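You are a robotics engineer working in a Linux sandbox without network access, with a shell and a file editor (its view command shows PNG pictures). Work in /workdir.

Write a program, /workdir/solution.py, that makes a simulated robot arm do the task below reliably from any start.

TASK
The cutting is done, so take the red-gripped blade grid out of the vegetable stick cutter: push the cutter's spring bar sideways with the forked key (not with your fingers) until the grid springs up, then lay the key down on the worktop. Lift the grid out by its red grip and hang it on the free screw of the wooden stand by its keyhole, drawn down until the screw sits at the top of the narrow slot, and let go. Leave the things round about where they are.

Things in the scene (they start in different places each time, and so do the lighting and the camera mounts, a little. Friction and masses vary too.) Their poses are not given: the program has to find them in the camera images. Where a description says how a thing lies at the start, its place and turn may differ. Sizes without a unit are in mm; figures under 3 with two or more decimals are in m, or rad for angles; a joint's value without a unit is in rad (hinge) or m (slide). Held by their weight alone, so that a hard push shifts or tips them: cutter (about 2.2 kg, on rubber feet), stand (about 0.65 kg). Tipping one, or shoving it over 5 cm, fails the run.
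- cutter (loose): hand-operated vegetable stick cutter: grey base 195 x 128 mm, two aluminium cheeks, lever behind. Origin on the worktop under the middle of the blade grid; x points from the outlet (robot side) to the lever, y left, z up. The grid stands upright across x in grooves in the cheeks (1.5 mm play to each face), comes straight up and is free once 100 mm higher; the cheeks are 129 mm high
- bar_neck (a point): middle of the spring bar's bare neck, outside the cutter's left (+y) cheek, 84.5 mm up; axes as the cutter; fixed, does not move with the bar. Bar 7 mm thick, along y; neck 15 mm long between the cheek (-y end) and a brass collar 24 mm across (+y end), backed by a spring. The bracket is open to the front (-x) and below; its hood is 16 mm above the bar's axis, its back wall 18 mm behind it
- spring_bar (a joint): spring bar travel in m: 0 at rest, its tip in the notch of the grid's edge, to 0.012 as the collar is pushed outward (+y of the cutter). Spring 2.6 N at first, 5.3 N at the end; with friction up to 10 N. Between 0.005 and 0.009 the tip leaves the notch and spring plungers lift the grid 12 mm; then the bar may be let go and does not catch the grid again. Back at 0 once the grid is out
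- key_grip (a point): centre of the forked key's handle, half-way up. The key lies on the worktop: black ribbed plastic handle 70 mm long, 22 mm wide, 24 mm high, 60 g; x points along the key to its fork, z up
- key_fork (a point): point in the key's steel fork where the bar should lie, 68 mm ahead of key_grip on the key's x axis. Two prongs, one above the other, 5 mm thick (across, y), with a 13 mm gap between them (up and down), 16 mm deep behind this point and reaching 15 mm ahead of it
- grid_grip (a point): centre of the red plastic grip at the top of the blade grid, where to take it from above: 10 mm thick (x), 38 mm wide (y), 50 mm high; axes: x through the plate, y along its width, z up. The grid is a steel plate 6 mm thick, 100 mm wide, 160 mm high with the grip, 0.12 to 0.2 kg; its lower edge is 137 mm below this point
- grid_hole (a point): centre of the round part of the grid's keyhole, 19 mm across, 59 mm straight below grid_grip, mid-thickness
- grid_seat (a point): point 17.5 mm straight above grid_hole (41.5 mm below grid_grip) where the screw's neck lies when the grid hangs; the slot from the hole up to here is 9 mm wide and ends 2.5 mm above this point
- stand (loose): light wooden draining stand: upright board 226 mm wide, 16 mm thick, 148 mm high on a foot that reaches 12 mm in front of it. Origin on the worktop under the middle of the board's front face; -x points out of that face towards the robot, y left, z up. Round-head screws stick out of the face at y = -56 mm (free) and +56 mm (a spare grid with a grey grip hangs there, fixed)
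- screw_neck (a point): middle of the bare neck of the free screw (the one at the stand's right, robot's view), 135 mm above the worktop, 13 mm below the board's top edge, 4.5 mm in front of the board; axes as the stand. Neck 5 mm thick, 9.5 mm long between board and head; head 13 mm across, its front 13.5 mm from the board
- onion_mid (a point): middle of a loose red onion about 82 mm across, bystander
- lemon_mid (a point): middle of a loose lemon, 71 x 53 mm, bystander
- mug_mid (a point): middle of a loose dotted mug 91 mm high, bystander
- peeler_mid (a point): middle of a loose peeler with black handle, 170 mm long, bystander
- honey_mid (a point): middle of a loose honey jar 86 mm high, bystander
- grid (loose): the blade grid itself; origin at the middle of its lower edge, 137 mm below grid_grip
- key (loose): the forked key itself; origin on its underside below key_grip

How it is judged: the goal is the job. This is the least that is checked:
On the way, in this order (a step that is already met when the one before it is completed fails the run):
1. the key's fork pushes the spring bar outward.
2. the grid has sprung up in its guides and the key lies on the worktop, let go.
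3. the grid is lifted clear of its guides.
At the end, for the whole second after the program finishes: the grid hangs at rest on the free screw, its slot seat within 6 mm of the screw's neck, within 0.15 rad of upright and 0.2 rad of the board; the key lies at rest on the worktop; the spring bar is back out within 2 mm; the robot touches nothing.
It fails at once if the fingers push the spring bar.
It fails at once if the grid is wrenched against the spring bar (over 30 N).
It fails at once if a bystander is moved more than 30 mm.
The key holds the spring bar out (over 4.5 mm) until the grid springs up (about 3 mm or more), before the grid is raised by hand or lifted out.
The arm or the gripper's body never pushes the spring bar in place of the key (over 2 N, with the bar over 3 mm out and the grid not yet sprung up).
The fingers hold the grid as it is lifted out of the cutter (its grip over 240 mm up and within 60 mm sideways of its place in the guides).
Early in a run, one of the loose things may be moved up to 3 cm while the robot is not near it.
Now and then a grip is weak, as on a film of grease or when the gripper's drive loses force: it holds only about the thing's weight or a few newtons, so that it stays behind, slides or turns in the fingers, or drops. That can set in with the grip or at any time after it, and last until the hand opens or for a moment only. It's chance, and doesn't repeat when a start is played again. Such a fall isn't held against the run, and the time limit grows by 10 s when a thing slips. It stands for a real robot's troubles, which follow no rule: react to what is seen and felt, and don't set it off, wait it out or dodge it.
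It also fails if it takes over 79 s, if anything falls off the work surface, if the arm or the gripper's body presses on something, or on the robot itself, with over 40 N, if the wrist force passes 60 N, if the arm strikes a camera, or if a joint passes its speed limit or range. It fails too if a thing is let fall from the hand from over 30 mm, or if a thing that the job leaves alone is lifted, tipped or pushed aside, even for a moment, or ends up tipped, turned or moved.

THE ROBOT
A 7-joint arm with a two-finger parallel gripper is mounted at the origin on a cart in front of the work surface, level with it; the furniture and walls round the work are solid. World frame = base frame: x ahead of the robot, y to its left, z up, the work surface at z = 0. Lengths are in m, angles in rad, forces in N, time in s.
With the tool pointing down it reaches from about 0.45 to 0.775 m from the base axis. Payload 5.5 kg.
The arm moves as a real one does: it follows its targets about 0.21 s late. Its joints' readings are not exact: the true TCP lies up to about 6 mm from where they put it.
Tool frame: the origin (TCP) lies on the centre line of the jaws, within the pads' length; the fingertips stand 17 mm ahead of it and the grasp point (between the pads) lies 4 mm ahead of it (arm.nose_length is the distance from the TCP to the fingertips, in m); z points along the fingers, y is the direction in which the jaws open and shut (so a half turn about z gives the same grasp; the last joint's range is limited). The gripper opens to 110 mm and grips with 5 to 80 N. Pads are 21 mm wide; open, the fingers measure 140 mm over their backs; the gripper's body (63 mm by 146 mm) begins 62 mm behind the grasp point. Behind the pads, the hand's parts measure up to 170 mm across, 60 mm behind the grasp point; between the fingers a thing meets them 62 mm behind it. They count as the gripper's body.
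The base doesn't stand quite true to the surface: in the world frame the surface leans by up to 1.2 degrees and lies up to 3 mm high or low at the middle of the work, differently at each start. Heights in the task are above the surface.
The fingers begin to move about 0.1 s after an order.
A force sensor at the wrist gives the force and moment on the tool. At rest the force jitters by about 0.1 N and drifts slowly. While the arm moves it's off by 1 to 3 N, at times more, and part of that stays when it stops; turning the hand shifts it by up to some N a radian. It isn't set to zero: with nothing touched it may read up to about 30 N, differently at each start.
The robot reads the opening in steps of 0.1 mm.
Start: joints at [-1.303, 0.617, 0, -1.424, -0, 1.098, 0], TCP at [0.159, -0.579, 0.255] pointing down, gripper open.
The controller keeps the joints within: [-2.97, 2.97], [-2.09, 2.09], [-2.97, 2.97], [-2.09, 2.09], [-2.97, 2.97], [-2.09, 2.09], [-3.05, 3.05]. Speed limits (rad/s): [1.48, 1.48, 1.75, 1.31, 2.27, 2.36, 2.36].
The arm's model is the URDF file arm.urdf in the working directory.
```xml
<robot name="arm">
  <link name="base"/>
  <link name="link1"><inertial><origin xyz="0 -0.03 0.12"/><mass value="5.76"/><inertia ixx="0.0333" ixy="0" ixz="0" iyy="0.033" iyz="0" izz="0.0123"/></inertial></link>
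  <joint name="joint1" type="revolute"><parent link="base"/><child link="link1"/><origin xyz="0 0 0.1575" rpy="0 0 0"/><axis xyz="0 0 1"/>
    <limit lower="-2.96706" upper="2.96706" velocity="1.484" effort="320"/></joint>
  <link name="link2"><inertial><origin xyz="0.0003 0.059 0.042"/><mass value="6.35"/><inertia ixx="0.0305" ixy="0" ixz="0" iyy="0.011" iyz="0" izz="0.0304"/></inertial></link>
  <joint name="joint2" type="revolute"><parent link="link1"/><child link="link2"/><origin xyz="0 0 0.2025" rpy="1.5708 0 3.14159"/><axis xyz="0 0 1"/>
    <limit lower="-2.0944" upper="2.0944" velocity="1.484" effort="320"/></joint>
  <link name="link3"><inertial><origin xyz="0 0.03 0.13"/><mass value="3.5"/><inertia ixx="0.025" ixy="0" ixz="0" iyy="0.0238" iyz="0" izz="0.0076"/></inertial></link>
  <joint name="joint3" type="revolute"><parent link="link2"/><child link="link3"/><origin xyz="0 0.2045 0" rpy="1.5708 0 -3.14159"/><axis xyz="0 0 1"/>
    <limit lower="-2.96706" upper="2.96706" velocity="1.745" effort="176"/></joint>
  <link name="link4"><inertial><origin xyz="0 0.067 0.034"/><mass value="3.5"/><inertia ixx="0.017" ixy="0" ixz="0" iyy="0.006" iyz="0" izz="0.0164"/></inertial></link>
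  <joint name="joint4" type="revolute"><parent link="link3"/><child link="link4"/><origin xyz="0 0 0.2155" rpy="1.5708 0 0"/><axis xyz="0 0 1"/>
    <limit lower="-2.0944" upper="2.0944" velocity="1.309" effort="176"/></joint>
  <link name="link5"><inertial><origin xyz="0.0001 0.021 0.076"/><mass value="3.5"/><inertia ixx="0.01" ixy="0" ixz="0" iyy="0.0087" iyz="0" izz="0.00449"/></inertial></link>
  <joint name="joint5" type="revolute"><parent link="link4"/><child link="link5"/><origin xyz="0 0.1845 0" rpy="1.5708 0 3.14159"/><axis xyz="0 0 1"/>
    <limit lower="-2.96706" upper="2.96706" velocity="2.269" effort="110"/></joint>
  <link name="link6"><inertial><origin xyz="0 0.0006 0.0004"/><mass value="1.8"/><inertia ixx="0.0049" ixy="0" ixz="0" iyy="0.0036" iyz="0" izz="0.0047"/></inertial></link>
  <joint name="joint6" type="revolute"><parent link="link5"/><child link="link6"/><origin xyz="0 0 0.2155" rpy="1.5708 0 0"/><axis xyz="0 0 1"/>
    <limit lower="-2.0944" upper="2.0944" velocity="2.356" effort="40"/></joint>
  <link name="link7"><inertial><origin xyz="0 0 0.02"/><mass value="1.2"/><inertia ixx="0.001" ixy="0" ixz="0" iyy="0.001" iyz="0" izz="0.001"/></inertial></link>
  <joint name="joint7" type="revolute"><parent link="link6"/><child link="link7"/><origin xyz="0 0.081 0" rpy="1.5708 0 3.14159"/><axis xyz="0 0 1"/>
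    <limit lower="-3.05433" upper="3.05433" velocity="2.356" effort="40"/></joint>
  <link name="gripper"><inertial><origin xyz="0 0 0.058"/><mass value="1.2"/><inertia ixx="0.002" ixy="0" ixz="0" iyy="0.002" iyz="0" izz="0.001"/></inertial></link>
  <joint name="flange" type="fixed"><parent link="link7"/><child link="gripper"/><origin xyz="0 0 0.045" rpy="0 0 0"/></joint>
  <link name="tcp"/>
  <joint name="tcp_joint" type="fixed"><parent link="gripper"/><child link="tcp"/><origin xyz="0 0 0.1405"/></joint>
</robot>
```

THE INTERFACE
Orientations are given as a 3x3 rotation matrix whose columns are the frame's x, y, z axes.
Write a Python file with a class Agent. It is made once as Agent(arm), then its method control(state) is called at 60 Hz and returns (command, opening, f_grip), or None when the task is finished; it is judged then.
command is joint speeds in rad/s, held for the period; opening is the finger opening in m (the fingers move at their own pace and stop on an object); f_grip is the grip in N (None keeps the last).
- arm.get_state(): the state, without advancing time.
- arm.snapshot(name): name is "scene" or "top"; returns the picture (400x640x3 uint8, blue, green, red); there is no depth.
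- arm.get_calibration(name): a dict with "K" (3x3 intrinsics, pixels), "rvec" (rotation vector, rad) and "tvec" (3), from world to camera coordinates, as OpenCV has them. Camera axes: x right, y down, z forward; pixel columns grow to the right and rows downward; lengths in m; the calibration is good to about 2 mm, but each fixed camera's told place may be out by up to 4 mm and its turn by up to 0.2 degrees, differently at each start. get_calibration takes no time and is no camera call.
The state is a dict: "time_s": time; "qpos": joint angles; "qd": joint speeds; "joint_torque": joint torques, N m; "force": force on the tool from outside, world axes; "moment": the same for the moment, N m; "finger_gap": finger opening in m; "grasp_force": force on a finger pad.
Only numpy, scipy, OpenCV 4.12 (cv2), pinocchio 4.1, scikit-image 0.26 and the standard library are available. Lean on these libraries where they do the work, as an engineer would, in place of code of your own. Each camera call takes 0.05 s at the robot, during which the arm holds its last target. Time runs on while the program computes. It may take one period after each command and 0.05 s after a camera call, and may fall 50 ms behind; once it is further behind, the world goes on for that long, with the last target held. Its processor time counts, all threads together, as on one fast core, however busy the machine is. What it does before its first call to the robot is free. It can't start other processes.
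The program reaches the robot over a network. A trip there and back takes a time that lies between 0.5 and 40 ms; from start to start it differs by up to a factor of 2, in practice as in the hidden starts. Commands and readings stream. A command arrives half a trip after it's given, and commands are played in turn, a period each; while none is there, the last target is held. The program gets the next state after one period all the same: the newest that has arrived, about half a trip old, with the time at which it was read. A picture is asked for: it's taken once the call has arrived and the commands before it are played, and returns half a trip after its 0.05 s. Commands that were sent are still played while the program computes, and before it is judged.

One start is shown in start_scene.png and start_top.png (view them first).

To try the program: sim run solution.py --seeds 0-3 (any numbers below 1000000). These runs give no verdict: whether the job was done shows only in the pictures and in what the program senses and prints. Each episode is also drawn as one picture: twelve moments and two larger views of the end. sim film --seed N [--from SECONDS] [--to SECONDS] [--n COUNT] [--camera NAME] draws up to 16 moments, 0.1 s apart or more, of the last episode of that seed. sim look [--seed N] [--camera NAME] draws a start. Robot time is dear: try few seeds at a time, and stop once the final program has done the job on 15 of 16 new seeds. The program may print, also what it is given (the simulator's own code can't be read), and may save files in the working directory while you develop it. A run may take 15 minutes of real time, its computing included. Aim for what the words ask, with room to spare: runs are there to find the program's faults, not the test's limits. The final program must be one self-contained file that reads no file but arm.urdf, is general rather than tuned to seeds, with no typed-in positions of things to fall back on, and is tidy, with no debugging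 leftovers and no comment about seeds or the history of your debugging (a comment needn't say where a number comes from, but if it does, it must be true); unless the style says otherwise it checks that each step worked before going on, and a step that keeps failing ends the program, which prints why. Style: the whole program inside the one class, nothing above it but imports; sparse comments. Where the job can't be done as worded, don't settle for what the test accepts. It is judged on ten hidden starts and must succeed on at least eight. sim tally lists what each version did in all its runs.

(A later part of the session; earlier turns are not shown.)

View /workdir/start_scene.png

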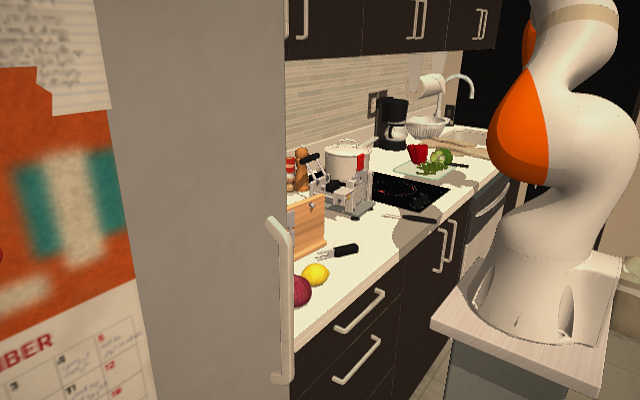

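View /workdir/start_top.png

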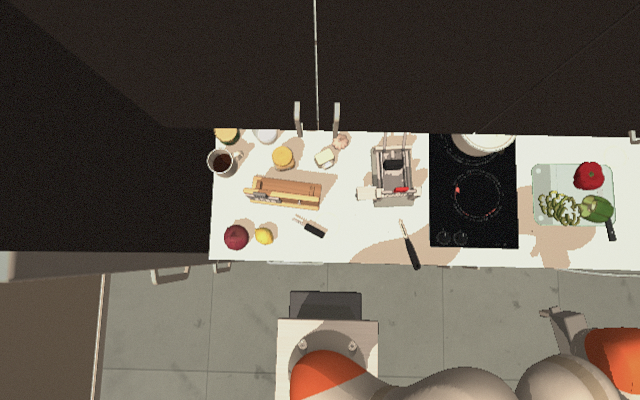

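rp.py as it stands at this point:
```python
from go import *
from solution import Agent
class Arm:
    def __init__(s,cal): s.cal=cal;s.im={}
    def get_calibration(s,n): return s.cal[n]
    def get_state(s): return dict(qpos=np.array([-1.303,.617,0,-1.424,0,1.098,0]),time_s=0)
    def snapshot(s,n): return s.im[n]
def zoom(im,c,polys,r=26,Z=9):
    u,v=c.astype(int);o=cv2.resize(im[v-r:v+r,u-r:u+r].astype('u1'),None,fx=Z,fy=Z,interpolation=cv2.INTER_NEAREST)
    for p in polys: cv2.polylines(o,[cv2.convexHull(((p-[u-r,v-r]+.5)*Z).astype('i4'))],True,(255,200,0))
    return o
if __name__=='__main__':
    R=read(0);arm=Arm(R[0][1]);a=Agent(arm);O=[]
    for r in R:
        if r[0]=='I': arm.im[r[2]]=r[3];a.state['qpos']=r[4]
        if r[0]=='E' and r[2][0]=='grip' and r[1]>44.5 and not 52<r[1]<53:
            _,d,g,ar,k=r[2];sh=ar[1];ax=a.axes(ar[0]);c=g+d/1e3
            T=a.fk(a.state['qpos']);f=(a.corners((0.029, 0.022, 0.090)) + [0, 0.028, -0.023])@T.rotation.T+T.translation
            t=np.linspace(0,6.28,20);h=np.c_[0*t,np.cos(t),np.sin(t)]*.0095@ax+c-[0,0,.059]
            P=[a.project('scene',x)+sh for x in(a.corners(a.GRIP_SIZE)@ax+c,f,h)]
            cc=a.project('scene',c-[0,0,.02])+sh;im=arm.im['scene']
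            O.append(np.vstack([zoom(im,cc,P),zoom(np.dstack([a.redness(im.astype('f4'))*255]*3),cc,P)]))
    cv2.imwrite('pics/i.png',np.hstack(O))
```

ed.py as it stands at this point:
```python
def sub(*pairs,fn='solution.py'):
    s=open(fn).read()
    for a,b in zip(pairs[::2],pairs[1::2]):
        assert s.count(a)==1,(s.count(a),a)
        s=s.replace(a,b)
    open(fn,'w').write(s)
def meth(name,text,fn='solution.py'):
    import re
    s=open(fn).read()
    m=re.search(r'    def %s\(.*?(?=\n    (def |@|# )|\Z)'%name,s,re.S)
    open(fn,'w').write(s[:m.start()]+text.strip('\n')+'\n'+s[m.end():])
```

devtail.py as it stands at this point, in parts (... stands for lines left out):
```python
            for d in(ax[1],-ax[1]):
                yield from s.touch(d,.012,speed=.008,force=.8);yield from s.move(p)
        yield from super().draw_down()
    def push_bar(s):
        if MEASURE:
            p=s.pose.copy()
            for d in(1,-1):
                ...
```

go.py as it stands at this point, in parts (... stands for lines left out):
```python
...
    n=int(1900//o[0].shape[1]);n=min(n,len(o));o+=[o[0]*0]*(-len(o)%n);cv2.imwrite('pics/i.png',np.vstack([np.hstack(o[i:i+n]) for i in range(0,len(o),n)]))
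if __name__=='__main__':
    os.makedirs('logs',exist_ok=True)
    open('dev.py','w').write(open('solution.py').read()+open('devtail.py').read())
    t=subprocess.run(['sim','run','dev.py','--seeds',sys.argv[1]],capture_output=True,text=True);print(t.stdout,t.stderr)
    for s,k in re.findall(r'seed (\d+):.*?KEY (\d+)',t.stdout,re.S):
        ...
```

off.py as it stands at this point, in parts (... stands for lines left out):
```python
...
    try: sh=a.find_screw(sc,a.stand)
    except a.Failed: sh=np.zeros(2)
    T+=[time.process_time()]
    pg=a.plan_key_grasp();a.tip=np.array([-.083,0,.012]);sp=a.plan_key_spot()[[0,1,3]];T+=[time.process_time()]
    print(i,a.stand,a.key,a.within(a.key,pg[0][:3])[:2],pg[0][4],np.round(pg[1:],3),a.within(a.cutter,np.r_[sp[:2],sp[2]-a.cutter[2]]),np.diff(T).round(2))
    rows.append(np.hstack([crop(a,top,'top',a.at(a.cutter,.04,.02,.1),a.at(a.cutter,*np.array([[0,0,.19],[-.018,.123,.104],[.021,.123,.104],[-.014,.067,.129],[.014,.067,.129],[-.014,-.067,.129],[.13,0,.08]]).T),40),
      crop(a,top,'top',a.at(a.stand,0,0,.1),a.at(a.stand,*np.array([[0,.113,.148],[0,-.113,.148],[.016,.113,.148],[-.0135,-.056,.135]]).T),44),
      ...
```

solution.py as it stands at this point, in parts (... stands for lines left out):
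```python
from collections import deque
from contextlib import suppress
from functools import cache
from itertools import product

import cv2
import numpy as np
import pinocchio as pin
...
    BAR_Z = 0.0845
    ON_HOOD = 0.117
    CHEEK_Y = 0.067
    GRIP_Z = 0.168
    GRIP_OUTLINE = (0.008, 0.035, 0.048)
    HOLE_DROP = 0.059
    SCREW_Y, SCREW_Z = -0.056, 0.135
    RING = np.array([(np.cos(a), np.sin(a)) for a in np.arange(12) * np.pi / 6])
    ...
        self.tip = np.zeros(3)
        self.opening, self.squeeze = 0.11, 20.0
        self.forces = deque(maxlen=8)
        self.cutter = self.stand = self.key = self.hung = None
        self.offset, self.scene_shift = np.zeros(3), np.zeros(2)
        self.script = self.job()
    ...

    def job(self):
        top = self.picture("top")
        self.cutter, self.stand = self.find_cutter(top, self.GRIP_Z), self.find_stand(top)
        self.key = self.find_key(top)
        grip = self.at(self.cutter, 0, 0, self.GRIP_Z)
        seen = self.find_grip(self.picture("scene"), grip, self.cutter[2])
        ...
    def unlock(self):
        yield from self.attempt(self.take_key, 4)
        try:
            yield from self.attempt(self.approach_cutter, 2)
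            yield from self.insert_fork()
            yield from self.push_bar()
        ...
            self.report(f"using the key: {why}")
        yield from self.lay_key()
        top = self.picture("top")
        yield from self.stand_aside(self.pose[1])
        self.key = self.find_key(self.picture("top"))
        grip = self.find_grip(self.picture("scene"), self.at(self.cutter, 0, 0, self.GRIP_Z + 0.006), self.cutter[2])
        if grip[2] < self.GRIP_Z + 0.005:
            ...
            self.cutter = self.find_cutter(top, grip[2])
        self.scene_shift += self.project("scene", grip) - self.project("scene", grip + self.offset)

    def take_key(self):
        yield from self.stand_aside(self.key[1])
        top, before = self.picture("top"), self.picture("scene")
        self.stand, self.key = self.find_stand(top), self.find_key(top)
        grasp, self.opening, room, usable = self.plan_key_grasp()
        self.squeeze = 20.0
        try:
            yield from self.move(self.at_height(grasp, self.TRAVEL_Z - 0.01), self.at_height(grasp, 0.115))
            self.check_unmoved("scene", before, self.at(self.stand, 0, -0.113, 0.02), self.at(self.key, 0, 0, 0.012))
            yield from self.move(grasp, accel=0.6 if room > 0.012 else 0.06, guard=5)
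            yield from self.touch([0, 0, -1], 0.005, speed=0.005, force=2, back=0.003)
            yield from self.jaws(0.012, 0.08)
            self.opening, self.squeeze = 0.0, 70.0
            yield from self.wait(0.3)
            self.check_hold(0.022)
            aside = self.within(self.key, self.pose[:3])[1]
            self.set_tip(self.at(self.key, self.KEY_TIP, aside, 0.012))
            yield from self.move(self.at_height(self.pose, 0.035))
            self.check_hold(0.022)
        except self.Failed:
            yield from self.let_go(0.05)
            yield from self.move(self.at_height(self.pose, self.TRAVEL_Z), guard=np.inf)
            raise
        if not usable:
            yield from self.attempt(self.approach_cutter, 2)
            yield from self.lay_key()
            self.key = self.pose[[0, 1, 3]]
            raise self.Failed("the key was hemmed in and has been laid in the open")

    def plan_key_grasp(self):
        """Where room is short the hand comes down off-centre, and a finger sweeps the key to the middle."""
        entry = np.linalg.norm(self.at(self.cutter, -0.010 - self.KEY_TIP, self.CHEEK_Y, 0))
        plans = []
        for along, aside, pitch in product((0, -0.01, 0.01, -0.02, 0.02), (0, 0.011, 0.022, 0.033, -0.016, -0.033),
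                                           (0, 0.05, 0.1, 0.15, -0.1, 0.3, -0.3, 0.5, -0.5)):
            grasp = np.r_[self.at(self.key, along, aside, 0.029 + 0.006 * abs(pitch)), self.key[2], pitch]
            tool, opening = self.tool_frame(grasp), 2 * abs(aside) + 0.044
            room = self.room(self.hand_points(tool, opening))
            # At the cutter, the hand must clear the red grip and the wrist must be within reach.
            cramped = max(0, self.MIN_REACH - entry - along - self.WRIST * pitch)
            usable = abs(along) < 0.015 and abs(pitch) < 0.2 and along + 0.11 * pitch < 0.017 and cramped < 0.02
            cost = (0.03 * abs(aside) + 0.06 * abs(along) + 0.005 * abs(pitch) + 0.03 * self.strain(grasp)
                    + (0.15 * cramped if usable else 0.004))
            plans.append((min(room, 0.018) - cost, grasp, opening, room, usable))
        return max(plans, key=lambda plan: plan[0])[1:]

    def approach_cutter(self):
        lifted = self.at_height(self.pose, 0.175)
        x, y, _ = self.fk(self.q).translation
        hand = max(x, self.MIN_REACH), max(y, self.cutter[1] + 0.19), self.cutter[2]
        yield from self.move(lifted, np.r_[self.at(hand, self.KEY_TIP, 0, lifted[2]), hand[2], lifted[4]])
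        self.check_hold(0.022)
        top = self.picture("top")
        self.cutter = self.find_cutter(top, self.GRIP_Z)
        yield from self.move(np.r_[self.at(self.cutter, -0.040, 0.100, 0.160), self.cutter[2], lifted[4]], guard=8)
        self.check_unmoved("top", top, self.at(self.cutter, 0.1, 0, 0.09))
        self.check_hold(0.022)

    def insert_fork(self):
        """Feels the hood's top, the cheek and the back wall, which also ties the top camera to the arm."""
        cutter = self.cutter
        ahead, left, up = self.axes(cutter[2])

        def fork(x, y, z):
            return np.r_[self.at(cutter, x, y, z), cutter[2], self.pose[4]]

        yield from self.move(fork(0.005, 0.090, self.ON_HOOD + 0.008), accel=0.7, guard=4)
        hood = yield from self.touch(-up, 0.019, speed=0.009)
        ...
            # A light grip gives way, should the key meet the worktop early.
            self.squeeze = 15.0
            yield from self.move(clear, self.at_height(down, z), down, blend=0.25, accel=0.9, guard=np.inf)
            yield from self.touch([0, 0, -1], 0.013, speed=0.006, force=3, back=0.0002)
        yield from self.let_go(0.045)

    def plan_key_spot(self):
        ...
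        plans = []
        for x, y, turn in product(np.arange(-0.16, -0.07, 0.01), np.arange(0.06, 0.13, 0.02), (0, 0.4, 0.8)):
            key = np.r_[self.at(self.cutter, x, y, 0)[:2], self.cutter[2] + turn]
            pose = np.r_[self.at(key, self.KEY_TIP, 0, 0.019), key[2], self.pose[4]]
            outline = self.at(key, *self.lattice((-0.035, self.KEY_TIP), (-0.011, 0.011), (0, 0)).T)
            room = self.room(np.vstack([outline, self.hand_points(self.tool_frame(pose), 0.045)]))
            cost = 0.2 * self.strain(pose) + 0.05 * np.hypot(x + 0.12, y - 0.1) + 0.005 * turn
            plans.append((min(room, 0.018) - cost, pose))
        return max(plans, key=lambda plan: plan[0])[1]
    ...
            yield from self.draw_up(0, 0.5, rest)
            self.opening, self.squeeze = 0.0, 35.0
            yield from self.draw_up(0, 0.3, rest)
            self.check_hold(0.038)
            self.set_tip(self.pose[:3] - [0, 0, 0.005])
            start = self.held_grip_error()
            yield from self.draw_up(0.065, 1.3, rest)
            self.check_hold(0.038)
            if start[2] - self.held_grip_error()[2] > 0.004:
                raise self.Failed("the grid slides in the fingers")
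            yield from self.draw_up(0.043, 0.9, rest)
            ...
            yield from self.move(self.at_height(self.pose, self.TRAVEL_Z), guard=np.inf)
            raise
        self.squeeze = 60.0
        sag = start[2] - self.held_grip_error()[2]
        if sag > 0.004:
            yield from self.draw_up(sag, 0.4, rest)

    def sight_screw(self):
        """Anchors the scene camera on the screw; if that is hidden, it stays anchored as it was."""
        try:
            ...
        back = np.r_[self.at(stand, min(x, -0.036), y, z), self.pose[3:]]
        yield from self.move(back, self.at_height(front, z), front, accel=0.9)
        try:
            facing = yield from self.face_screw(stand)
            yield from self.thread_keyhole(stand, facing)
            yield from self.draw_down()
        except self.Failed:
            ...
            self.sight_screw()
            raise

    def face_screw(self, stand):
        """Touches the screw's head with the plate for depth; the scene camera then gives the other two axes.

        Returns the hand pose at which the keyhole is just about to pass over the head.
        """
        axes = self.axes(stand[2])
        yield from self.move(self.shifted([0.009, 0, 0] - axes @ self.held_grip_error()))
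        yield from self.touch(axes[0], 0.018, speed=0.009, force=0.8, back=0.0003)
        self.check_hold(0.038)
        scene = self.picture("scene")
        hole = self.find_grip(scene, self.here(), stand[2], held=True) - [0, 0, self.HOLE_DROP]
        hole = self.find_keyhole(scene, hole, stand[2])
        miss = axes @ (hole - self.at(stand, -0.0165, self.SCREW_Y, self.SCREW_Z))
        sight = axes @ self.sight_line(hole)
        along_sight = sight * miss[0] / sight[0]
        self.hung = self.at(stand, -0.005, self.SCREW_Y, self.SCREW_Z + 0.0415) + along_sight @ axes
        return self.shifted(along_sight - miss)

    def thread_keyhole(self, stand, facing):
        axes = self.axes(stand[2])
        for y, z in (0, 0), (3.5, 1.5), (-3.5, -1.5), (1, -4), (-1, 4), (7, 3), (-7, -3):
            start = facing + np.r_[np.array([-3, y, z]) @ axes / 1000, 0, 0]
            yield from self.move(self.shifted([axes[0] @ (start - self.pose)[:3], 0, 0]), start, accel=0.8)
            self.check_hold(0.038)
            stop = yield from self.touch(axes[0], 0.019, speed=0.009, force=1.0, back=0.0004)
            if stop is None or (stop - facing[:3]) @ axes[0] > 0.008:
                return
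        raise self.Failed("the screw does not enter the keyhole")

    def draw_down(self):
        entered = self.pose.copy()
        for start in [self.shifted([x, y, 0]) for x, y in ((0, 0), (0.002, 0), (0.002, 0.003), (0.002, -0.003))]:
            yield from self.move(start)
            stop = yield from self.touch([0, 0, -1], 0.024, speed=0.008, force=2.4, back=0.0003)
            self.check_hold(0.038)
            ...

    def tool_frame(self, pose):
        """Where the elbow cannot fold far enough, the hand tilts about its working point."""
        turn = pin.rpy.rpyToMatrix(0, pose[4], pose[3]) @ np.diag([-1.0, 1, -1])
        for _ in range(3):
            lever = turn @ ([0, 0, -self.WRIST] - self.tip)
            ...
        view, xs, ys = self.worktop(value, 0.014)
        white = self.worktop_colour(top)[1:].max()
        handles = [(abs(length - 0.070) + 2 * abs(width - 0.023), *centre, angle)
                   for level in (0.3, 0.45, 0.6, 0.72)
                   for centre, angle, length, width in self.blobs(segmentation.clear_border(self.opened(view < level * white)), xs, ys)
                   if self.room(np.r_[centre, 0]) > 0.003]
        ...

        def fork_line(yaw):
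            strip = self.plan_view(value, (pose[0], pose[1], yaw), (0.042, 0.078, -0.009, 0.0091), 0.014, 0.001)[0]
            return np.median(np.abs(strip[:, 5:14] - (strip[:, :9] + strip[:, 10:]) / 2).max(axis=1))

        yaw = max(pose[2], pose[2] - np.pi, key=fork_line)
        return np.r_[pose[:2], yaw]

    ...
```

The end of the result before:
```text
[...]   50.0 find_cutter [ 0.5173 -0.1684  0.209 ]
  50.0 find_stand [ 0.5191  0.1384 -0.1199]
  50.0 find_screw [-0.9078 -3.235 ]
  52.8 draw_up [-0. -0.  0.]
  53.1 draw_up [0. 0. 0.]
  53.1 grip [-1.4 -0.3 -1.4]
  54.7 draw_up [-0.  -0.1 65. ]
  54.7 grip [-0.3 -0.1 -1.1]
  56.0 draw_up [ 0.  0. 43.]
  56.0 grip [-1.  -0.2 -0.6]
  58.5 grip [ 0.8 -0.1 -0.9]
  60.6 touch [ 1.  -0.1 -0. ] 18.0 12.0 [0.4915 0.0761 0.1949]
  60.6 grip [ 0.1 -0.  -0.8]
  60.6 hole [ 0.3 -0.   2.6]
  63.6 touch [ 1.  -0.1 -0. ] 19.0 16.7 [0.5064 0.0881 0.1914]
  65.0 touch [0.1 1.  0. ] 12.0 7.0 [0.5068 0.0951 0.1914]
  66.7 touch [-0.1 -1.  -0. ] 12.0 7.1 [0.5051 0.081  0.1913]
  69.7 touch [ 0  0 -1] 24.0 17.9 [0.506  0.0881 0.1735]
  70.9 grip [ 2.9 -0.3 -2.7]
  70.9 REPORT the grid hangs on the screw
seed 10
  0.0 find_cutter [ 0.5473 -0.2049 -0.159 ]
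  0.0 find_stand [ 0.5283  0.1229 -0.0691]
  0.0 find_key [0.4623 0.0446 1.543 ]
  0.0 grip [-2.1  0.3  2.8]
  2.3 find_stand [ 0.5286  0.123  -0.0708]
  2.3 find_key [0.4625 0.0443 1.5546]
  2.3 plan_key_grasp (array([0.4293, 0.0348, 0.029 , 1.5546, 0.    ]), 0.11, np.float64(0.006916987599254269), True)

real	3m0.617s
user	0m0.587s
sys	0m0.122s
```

```bash
cd /workdir; python3 -c "
from rp import *
for s,t in((6,6.2),(10,5.2)):
    L=np.array([r[1] for r in read(s) if r[0]=='L']);k=np.searchsorted(L[:,0],t)
    print(np.c_[L[:,[0,4,5,6]],L[:,7:13]-L[k-30,7:13],L[:,13]][k-6:k+7])
O=[]
for s in(6,10,3):
    R=read(s);I=[r for r in R if r[0]=='I' and r[2]=='scene'][1:3];a=Agent(Arm(R[0][1]));o=[]
    T=a.fk(I[1][4]);c=a.project('scene',T.translation-[0,0,.01]);op={6:.088,10:.11,3:.088}[s]
    B=[a.corners((.063,.146,.073))+[0,0,-.0945],a.corners((.021,0,.026))+[0,-op/2,.004]]
    O.append(np.vstack([zoom(I[0][3],c,[],60,5),zoom(I[1][3],c,[a.project('scene',b@T.rotation.T+T.translation) for b in B],60,5)]))
cv2.imwrite('pics/i.png',np.hstack(O));pl(2,6,16,10)
"
```

View /workdir/pics/i.png

View /workdir/pics/p.png

```text
[[ 6.1     0.393  -0.0511  0.2419 -0.6071 -0.631   1.9196  0.146   0.0943  0.0099  0.088 ]
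 [ 6.1167  0.3929 -0.0511  0.2429 -0.5479 -0.7861  1.5725  0.1342  0.1049  0.0091  0.088 ]
 [ 6.1333  0.3929 -0.051   0.2436 -0.0931 -0.4548  1.4733  0.1328  0.1034  0.0081  0.088 ]
 [ 6.15    0.3928 -0.051   0.2442 -0.1781 -0.3774  0.9798  0.1188  0.0966  0.0073  0.088 ]
 [ 6.1667  0.3927 -0.051   0.2446  0.0465 -0.5906  0.5065  0.1078  0.0983  0.0066  0.088 ]
 [ 6.1833  0.3927 -0.051   0.2449 -0.0967 -0.5915  0.4176  0.0926  0.0974 -0.0004  0.088 ]
 [ 6.2     0.3926 -0.051   0.245  -0.0037 -0.478   0.0699  0.0987  0.0999  0.0055  0.088 ]
 [ 6.2167  0.3926 -0.051   0.2451  0.0918 -0.5161 -0.1627  0.0861  0.1112  0.003   0.088 ]
 [ 6.2333  0.3925 -0.051   0.2452  0.1803 -0.491  -0.2164  0.0845  0.1002 -0.006   0.088 ]
 [ 6.25    0.3925 -0.0509  0.2452  0.2292 -0.6174 -0.3567  0.0815  0.1149 -0.0065  0.088 ]
 [ 6.2667  0.3925 -0.051   0.2452  0.0833 -0.5674 -0.311   0.0761  0.0944 -0.0024  0.088 ]
 [ 6.2833  0.3924 -0.0509  0.2452  0.3191 -0.6478 -0.2659  0.0835  0.1003  0.0032  0.088 ]
 [ 6.3     0.3924 -0.0509  0.2452  0.1694 -0.4971 -0.6282  0.0857  0.0979  0.0035  0.088 ]]
[[  5.0417   0.4293   0.0348   0.1088  -0.031   -0.4968  -0.1268   0.0032  -0.001    0.0074   0.11  ]
 [  5.0583   0.4293   0.0348   0.1083   0.2569  -0.2442  -0.2228  -0.0032   0.008    0.0123   0.11  ]
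 [  5.075    0.4293   0.0348   0.1079  -6.5406  -0.3481  20.5362  -0.0066  -1.1501  -0.0159   0.11  ]
 [  5.0917   0.4295   0.0348   0.1076 -16.5441  -2.7276  54.5306  -0.4213  -2.0671  -0.2375   0.1099]
 [  5.1083   0.4298   0.0348   0.1073 -21.1307  -4.1885  71.428   -0.649   -2.7515  -0.3303   0.1099]
 [  5.125    0.4302   0.0348   0.1071 -25.3442  -4.7724  86.821   -0.8065  -3.4632  -0.3874   0.1099]]
```

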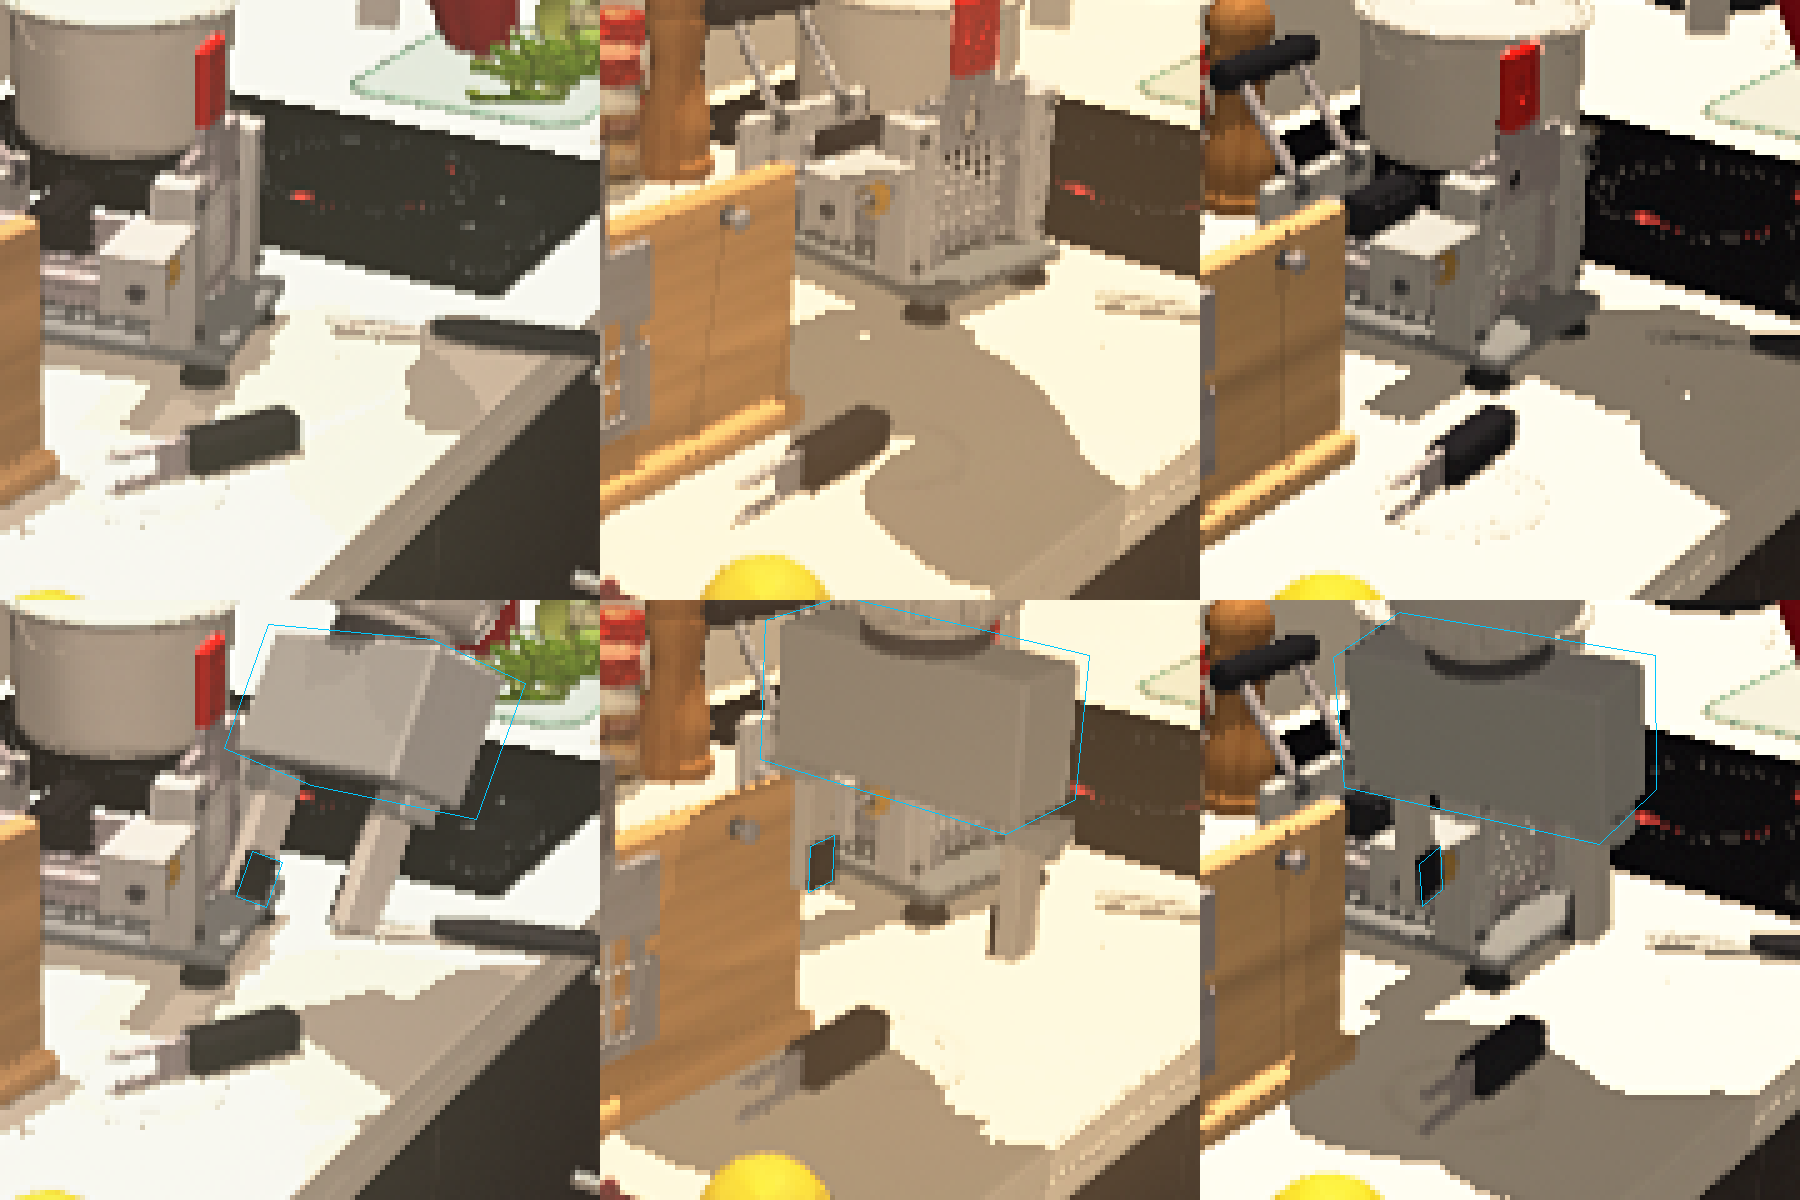

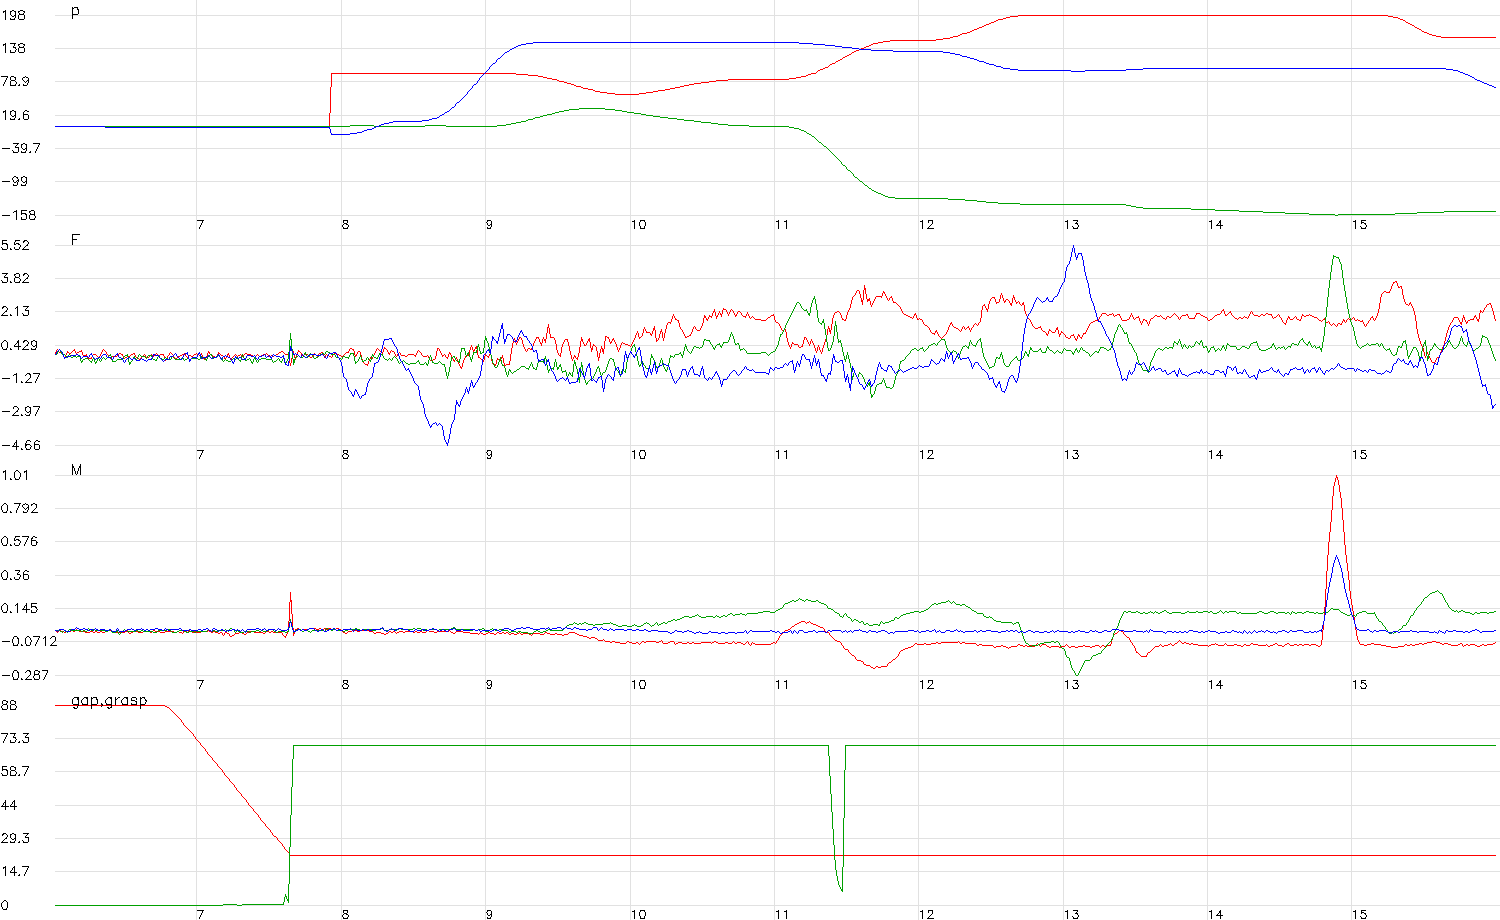

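```bash
cd /workdir; python3 - <<'E'
from ed import *
sub('''        self.cutter, self.stand = self.find_cutter(top, self.GRIP_Z), self.find_stand(top)
''','''        self.cutter, self.cutter_view = self.find_cutter(top, self.GRIP_Z), top
        self.stand = self.find_stand(top)
''','self.cutter = self.stand = self.key = self.hung = None','self.cutter = self.cutter_view = self.stand = self.key = self.taken_yaw = self.hung = None',
'''        yield from self.stand_aside(self.pose[1])
''','''        yield from self.stand_aside(min(self.pose[1], self.key[1]))
''')
meth('take_key','''
    def take_key(self):
        yield from self.stand_aside(self.key[1])
        top, scene = self.picture("top"), self.picture("scene")
        self.stand = self.find_stand(top)
        self.key = self.find_key(top)
        self.taken_yaw = self.key[2]
        plan = max(self.key_grasps(), key=lambda plan: plan.merit)
        if plan.room < -0.002:
            raise self.Failed("there is no room for the hand at the key")
        self.opening = plan.opening
        try:
            yield from self.move(self.at_height(plan.pose, self.TRAVEL_Z - 0.01), self.at_height(plan.pose, 0.17))
            self.check_unmoved(top, scene)
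            yield from self.move(self.at_height(plan.pose, 0.11))
            self.check_unmoved(top, scene)
            if plan.room < 0.008:
                yield from self.squeeze_past(plan)
            yield from self.pinch_key(plan)
        except self.Failed:
            yield from self.let_go(0.05)
            yield from self.move(self.at_height(self.pose, self.TRAVEL_Z), guard=np.inf)
            raise
        if not plan.usable:
            yield from self.regrip_key()

    def squeeze_past(self, plan):
        """Creeps past the edge that the hand comes closest to, and sidesteps if it is felt."""
        edge = next((z for z in np.arange(0.11, 0.03, -0.002) if self.room(
            self.hand_points(self.tool_frame(self.at_height(plan.pose, z)), plan.opening)) < 0.010), 0.03)
        yield from self.move(self.at_height(self.pose, edge))
        for _ in range(3):
            if (yield from self.touch([0, 0, -1], self.pose[2] - max(edge - 0.02, 0.029), speed=0.007, force=2)) is None:
                return
            yield from self.move(self.shifted([0, np.copysign(0.003, plan.aside), 0]))
        raise self.Failed("the hand does not get down to the key")

    def pinch_key(self, plan):
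        self.squeeze = 20.0
        yield from self.move(self.at_height(self.pose, plan.pose[2]), accel=0.8, guard=6)
        yield from self.touch([0, 0, -1], 0.005, speed=0.006, force=2, back=0.003)
        yield from self.jaws(plan.width - 0.005, 0.08)
        self.opening, self.squeeze = 0.0, 70.0
        yield from self.wait(0.3)
        self.check_hold(plan.width)
        self.set_tip(self.at(self.key, self.KEY_TIP, self.within(self.key, self.pose[:3])[1], 0.012))
        yield from self.move(self.at_height(self.pose, 0.035))
        self.check_hold(plan.width, firm=True)

    def regrip_key(self):
        """Lays a key that was hemmed in down in the open and takes it by the middle of its handle."""
        with suppress(self.Failed):
            yield from self.view_cutter()
        held = self.state["finger_gap"] > 0.003
        yield from self.lay_key()
        plans = [plan for plan in self.key_grasps(asides=(0,)) if plan.usable and plan.room > 0.008]
        if not (held and plans):
            raise self.Failed("the key has to be taken afresh")
        plan = max(plans, key=lambda plan: plan.merit)
        yield from self.move(self.shifted([0, 0, 0.005]), plan.pose)
        try:
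            yield from self.pinch_key(plan)
        except self.Failed:
            yield from self.let_go(0.05)
            raise
''')
meth('plan_key_grasp','''
    def key_grasps(self, asides=(0, 0.012, 0.023, 0.033, -0.023)):
        """Where room is short the hand comes down off-centre, and a finger sweeps the key to the middle."""
        entry = np.linalg.norm(self.at(self.cutter, -0.010 - self.KEY_TIP, self.CHEEK_Y, 0))
        for along, aside, pitch in product((0, -0.01, 0.01, -0.02, 0.02, 0.058), asides,
                                           (0, 0.05, 0.1, 0.15, -0.1, 0.3, -0.3, 0.5, -0.5)):
            pose = np.r_[self.at(self.key, along, aside, 0.029), self.key[2], pitch]
            width = 0.022 if along < 0.035 else 0.005
            opening = width + 2 * (abs(aside) + 0.011)
            hand = self.hand_points(self.tool_frame(pose), opening)
            room, strain = self.room(hand), self.strain(pose)
            pose[2] += 0.012 - hand[:, 2].min()
            # At the cutter, the hand must clear the red grip and the wrist must be within reach.
            cramped = max(0, self.MIN_REACH - entry - along - self.WRIST * pitch)
            usable = (abs(along) < 0.015 and abs(pitch) < 0.2 and along + 0.11 * pitch < 0.017
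                      and cramped < 0.02 and strain < 0.06)
            cost = (0.03 * abs(aside) + 0.04 * abs(along) + 0.005 * abs(pitch) + 0.05 * strain + strain ** 2
                    + (0.15 * cramped if usable else 0.004))
            yield SimpleNamespace(pose=pose, aside=aside, width=width, opening=opening, room=room, usable=usable,
                                  merit=min(room, 0.016) - cost)
''')
meth('approach_cutter','''
    def view_cutter(self):
        lifted = self.at_height(self.pose, 0.175)
        x, y, _ = self.fk(self.q).translation
        hand = max(x, self.MIN_REACH), max(y, self.cutter[1] + 0.19), self.cutter[2]
        yield from self.move(lifted, np.r_[self.at(hand, -self.tip[0], 0, lifted[2]), hand[2], 0])
        self.cutter_view = self.picture("top")
        self.cutter = self.find_cutter(self.cutter_view, self.GRIP_Z)

    def approach_cutter(self):
        self.check_hold(0.022)
        yield from self.view_cutter()
        yield from self.move(np.r_[self.at(self.cutter, -0.040, 0.100, 0.160), self.cutter[2], self.key_pitch], guard=8)
        if self.shift_seen("top", self.cutter_view, self.picture("top"), self.at(self.cutter, 0.1, 0, 0.09)).any():
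            raise self.Failed("the cutter has been moved")
        self.check_hold(0.022, firm=True)
''')
sub('''        self.check_hold(plan.width)
''','''        self.check_hold(plan.width)
        self.key_pitch = self.pose[4]
''','self.key = self.taken_yaw = self.hung = None','self.key = None\n        self.taken_yaw = self.key_pitch = self.hung = None',
'key[2], self.pose[4]]','key[2], self.key_pitch]',
'''            room = self.room(np.vstack([outline, self.hand_points(self.tool_frame(pose), 0.045)]))
''','''            regrip = pin.SE3(self.axes(key[2]).T @ self.DOWN, self.at(key, 0.005, 0, 0.029))
            room = self.room(np.vstack([outline, *(self.hand_points(tool, 0.045) for tool in (self.tool_frame(pose), regrip))]))
''','@ np.diag([-1.0, 1, -1])','@ self.DOWN','    WRIST =','    DOWN = np.diag([-1.0, 1, -1])\n    WRIST =',
'''0.013, speed=0.006, force=3, back=0.0002)
''','''0.013, speed=0.007, force=3, back=0.0002)
            self.key = np.r_[self.shifted([-self.KEY_TIP, 0, 0])[:2], self.pose[3]]
''','from itertools import product\n','from itertools import product\nfrom types import SimpleNamespace\n',
'for level in (0.3, 0.45, 0.6, 0.72)','for level in np.arange(0.25, 0.75, 0.09)',
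'''            return np.median(np.abs(strip[:, 5:14] - (strip[:, :9] + strip[:, 10:]) / 2).max(axis=1))
''','''            sides = np.array([strip[:, :9], strip[:, 10:]]) - strip[:, 5:14]
            ridge = np.median(np.maximum(sides.min(axis=0), -sides.max(axis=0)).max(axis=1))
            return ridge + (0 if self.key is None else 4 * np.cos(yaw - self.key[2]))
''')
meth('check_unmoved','''
    def shift_seen(self, camera, before, after, point, wooden=False):
        """How far the black or wooden thing at the point has slid between two pictures; zero if hardly at all."""
        pixel = self.project(camera, point)
        u, v = pixel.astype(int)
        patches = before[v - 12:v + 13, u - 14:u + 15], after[v - 26:v + 27, u - 28:u + 29]
        if wooden:
            thing, area = map(self.warmth, patches)
        else:
            # Clipping just above black takes the shadows out.
            ceiling = np.float32(np.percentile(patches[0].max(axis=2), 8) + 45)
            thing, area = (np.minimum(patch.max(axis=2), ceiling) for patch in patches)
        match = cv2.matchTemplate(area, thing, cv2.TM_CCOEFF_NORMED)
        _, best, _, place = cv2.minMaxLoc(match)
        if best < max(0.65, match[13:16, 13:16].max() + 0.02):
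            return np.zeros(2)
        per_metre = (self.project(camera, point + 0.01 * np.eye(3)[:2]) - pixel).T / 0.01
        return np.linalg.solve(per_metre, np.array(place) - 14)
''')
meth('check_hold','''
    def check_hold(self, width, firm=False):
        if abs(self.state["finger_gap"] - width) > 0.003:
            raise self.Failed(f"the jaws are {1000 * self.state['finger_gap']:.1f} mm apart, not {1000 * width:.0f}")
        if firm and self.state["grasp_force"] < 0.4 * self.squeeze:
            raise self.Failed("the grip is weak")

    def check_unmoved(self, top, scene):
        now = self.picture("top")
        cutter = self.shift_seen("top", self.cutter_view, now, self.at(self.cutter, 0.1, 0, 0.09))
        if cutter.any():
            self.cutter, self.cutter_view = self.cutter + np.r_[cutter, 0], now
            raise self.Failed("the cutter has been moved")
        if self.shift_seen("top", top, now, self.at(self.stand, 0.05, 0.113, 0.02), wooden=True).any():
            raise self.Failed("the stand has been moved")
        if self.shift_seen("scene", scene, self.picture("scene"), self.at(self.key, 0, 0, 0.012)).any():
            raise self.Failed("the key has been moved")
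''')
sub('''            self.check_hold(0.038)
            if start[2]''','''            self.check_hold(0.038, firm=True)
            if start[2]''',
'''            self.check_hold(0.038)
        except self.Failed:
            self.squeeze = 8.0''','''            sag = start[2] - self.held_grip_error()[2]
            if sag > 0.004:
                yield from self.draw_up(sag, 0.4, rest)
            self.check_hold(0.038)
        except self.Failed:
            self.squeeze = 8.0''','''        sag = start[2] - self.held_grip_error()[2]
        if sag > 0.004:
            yield from self.draw_up(sag, 0.4, rest)

''','\n',
'    GRIP_Z = 0.168','    # The red grip as the cameras see it: its height when locked, its size, the drop to the keyhole.\n    GRIP_Z = 0.168','HOLE_DROP = 0.059','HOLE_DROP = 0.0565')
meth('face_screw','''
    def face_screw(self, stand):
        """Touches the screw's head with the plate for depth; the scene camera then gives the other two axes.

        Returns the hand pose at which the keyhole is just about to pass over the head.
        """
        axes = self.axes(stand[2])
        start = self.shifted([0.010, 0, 0] - axes @ self.held_grip_error())
        for last in False, True:
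            yield from self.move(start)
            yield from self.touch(axes[0], 0.017, speed=0.010, force=0.8, back=0.0003)
            self.check_hold(0.038)
            scene = self.picture("scene")
            grip = self.find_grip(scene, self.here(), stand[2], held=True)
            hole = self.find_keyhole(scene, grip - [0, 0, self.HOLE_DROP], stand[2])
            swing = (hole - grip) @ axes[0] / self.HOLE_DROP
            if last or -0.10 < swing < 0.045:
                break
            start[4] += swing
        miss = axes @ (hole - self.at(stand, -0.0165, self.SCREW_Y, self.SCREW_Z))
        sight = axes @ self.sight_line(hole)
        along_sight = sight * miss[0] / sight[0]
        self.hung = self.at(stand, -0.005, self.SCREW_Y, self.SCREW_Z + self.HOLE_DROP - 0.0175) + along_sight @ axes
        return self.shifted(along_sight - miss)
''')
meth('thread_keyhole','''
    def thread_keyhole(self, stand, facing):
        axes = self.axes(stand[2])
        level = self.held_grip_error()[2]
        for y, z in (0, 0), (3.5, 1.5), (-3.5, -1.5), (0, -4), (0, 4):
            self.check_hold(0.038)
            sag = level - self.held_grip_error()[2]
            start = facing + np.r_[np.array([-3, y, z]) @ axes / 1000, 0, 0]
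            start[2] += sag if sag > 0.001 else 0
            yield from self.move(self.shifted([axes[0] @ (start - self.pose)[:3], 0, 0]), start, accel=0.8)
            stop = yield from self.touch(axes[0], 0.019, speed=0.010, force=1.0, back=0.0004)
            if stop is None or (stop - facing[:3]) @ axes[0] > 0.008:
                return
        raise self.Failed("the screw does not enter the keyhole")
''')
sub(' plan_key_grasp',' shift_seen','MEASURE=1','MEASURE=0','''    def push_bar(s):
''','''    def pinch_key(s,p):
        s.ev('plan',s.within(s.key,p.pose[:3]),p.pose[4],round(p.room,4),p.usable);yield from super().pinch_key(p)
    def push_bar(s):
        s.ev('offset',s.offset)
''',fn='devtail.py')
sub("pg=a.plan_key_grasp();","pg=max(a.key_grasps(),key=lambda p:p.merit);a.key_pitch=0;","a.within(a.key,pg[0][:3])[:2],pg[0][4],np.round(pg[1:],3)","a.within(a.key,pg.pose[:3]),pg.pose[4],round(pg.room,3),pg.usable",fn='off.py')
E
OMP_NUM_THREADS=1 python3 off.py; sed 's/        yaw = max(pose\[2\], pose\[2\] - np.pi, key=fork_line)/        print("fork",fork_line(pose[2]),fork_line(pose[2]-np.pi))\n&/' solution.py > /tmp/solution.py; cp off.py u.py /tmp; python3 /tmp/off.py | grep fork | tr '\n' ' '
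python3 - <<'E'
from rp import *
for s in (2,3,6,10):
    R=read(s);a=Agent(Arm(R[0][1]));T=[r[3].astype('f4') for r in R if r[0]=='I' and r[2]=='top'];S=[r[3].astype('f4') for r in R if r[0]=='I' and r[2]=='scene']
    a.cutter=a.find_cutter(T[0],.168);a.stand=a.find_stand(T[0]);a.key=a.find_key(T[0])
    print(s,[a.shift_seen('top',T[0],t,a.at(a.stand,.05,.113,.02),True) for t in T[1:4]],[a.shift_seen('top',T[0],t,a.at(a.cutter,.1,0,.09)) for t in T[1:4]],[a.shift_seen('scene',S[1],t,a.at(a.key,0,0,.012)) for t in S[2:4]])
L=np.array([r[1] for r in read(6) if r[0]=='L']);k=np.argmax(L[:400,9]);print(np.c_[L[:,[0,4,5,6]],L[:,7:13]-L[k-30,7:13],L[:,13]][k-8:k+4])
E
```

```text
0 [ 0.5234  0.1826 -0.2031] [ 0.4507 -0.0528  0.8109] [0.    0.    0.029] 0.0 0.02 True [-0.037  0.1    0.   ] [0.07 0.04 0.04 0.02 0.1 ]
1 [0.5336 0.0796 0.007 ] [0.429  0.0727 1.2734] [0.    0.012 0.029] 0.0 0.023 True [-0.037  0.1    0.   ] [0.03 0.04 0.05 0.02 0.11]
2 [ 0.5203  0.1541 -0.1406] [0.4448 0.0621 1.4656] [0.    0.033 0.029] 0.0 0.01 True [-0.037  0.1    0.   ] [0.02 0.03 0.06 0.02 0.12]
3 [0.5265 0.1181 0.0099] [ 0.467  -0.0281  1.6359] [0.058  0.033  0.0315] -0.3 0.014 False [-0.037  0.1    0.   ] [0.02 0.04 0.06 0.03 0.1 ]
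4 [ 0.5438  0.1652 -0.0237] [0.4243 0.0074 1.1756] [0.    0.    0.029] 0.0 0.028 True [-0.037  0.1    0.   ] [0.02 0.03 0.04 0.02 0.13]
5 [ 0.5276  0.1455 -0.1118] [0.4477 0.0253 1.3876] [-0.01   0.033  0.029] 0.0 0.018 True [-0.037  0.1    0.   ] [0.03 0.03 0.05 0.03 0.11]
6 [ 0.519   0.1385 -0.1194] [ 0.421  -0.0437  1.0882] [0.01  0.023 0.03 ] 0.05 0.002 True [-0.0522  0.1195  0.8   ] [0.03 0.03 0.05 0.02 0.08]
7 [ 0.5288  0.1401 -0.085 ] [ 0.4535 -0.029   1.3496] [0.01  0.    0.029] 0.0 0.02 True [-0.037  0.1    0.   ] [0.02 0.02 0.03 0.02 0.09]
8 [ 0.4736  0.1509 -0.091 ] [ 0.4574 -0.0915  1.1968] [-0.01   0.033  0.03 ] -0.1 0.012 True [-0.037  0.1    0.   ] [0.02 0.03 0.05 0.02 0.11]
9 [ 0.533   0.1289 -0.1832] [0.4208 0.0627 1.6695] [0.     0.012  0.0291] 0.0 0.026 True [-0.037  0.1    0.   ] [0.03 0.03 0.05 0.02 0.08]
10 [ 0.5283  0.1231 -0.0681] [0.4622 0.0446 1.5423] [-0.01   0.033  0.029] 0.0 0.007 True [-0.037  0.1    0.   ] [0.02 0.02 0.03 0.02 0.08]
11 [0.4863 0.19   0.0026] [ 0.4552 -0.0607  1.232 ] [0.    0.    0.029] 0.0 0.027 True [-0.037  0.1    0.   ] [0.03 0.03 0.04 0.02 0.11]
12 [0.5022 0.1839 0.0056] [ 0.4403 -0.0602  0.9351] [-0.02   0.023  0.029] 0.0 0.011 False [-0.0336  0.1523  0.4   ] [0.03 0.03 0.05 0.02 0.11]
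13 [0.5007 0.2334 0.1227] [0.4103 0.2745 0.0798] [0.    0.    0.029] 0.0 0.036 True [-0.037  0.1    0.   ] [0.03 0.03 0.08 0.04 0.14]
14 [ 0.5324  0.1518 -0.1755] [0.4543 0.0023 1.2787] [0.    0.    0.029] 0.0 0.022 True [-0.0436  0.1123  0.4   ] [0.04 0.05 0.06 0.01 0.11]
15 [ 0.4963  0.1217 -0.0343] [ 0.4134 -0.081   0.8754] [-0.01  -0.     0.029] 0.0 0.016 True [-0.037  0.1    0.   ] [0.03 0.03 0.05 0.03 0.12]
fork 36.859695 0.6162338 fork 82.08755 0.91461945 fork 29.697166 1.0422745 fork 30.601318 0.6921997 fork 26.178894 0.79987335 fork 25.068733 1.1054306 fork 27.821312 0.7740555 fork 45.414337 0.9037628 fork 39.009506 0.7302246 fork 57.19258 1.074173 fork 41.72132 1.1107635 fork 50.262417 1.2686615 fork 61.742516 1.1117859 fork 2.9970627 1.0490723 fork 31.865944 0.6250305 fork 49.89498 1.2526016 2 [array([0.011 , 0.0265]), array([0.011 , 0.0265]), array([0.011 , 0.0265])] [array([0., 0.]), array([0., 0.]), array([0., 0.])] [array([0., 0.]), array([0., 0.])]
3 [array([0., 0.]), array([0., 0.]), array([0., 0.])] [array([0., 0.]), array([0., 0.]), array([0., 0.])] [array([-0.0201,  0.0002]), array([0., 0.])]
6 [array([0., 0.]), array([0., 0.]), array([0., 0.])] [array([0., 0.]), array([0., 0.]), array([0., 0.])] [array([0., 0.]), array([-0.016 , -0.0109])]
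10 [array([0., 0.])] [array([0., 0.])] [array([0., 0.])]
[[  4.8333   0.3923  -0.0509   0.0363   0.1657   0.2053  -1.7104  -0.0504   0.0625  -0.0098   0.088 ]
 [  4.85     0.3924  -0.0509   0.0354  -0.015    0.2238  -1.4131  -0.042    0.055   -0.0074   0.088 ]
 [  4.8667   0.3923  -0.051    0.0346   0.0164   0.1631  -1.4267  -0.0377   0.0685  -0.0024   0.088 ]
 [  4.8833   0.3923  -0.051    0.0339  -0.4356   0.0633   5.7357   0.4389  -0.4587  -0.0078   0.088 ]
 [  4.9      0.3923  -0.0509   0.0335  -2.4612  -1.9428  22.6497   1.1519  -1.0916  -0.0105   0.088 ]
 [  4.9167   0.3923  -0.0509   0.0332  -6.8401  -5.2498  37.4406   1.5903  -1.1688   0.1115   0.088 ]
 [  4.9333   0.3923  -0.0509   0.033  -10.5494  -7.4386  47.6875   1.8971  -1.0993   0.251    0.0879]
 [  4.95     0.3924  -0.0509   0.0329 -12.8181  -8.3062  53.2008   2.1319  -1.0667   0.3375   0.0879]
 [  4.9667   0.3924  -0.0509   0.0328 -13.4777  -8.4364  54.449    2.1782  -1.0241   0.3812   0.0879]
 [  4.9833   0.3924  -0.0509   0.0329 -13.2933  -8.0626  51.8512   2.1148  -0.9166   0.3948   0.0879]
 [  5.       0.3924  -0.0509   0.0329 -12.2947  -7.0401  48.0974   2.0125  -0.7935   0.397    0.0879]
 [  5.0167   0.3924  -0.0509   0.033  -11.785   -5.963   44.2094   1.9101  -0.6702   0.403    0.0879]]
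```

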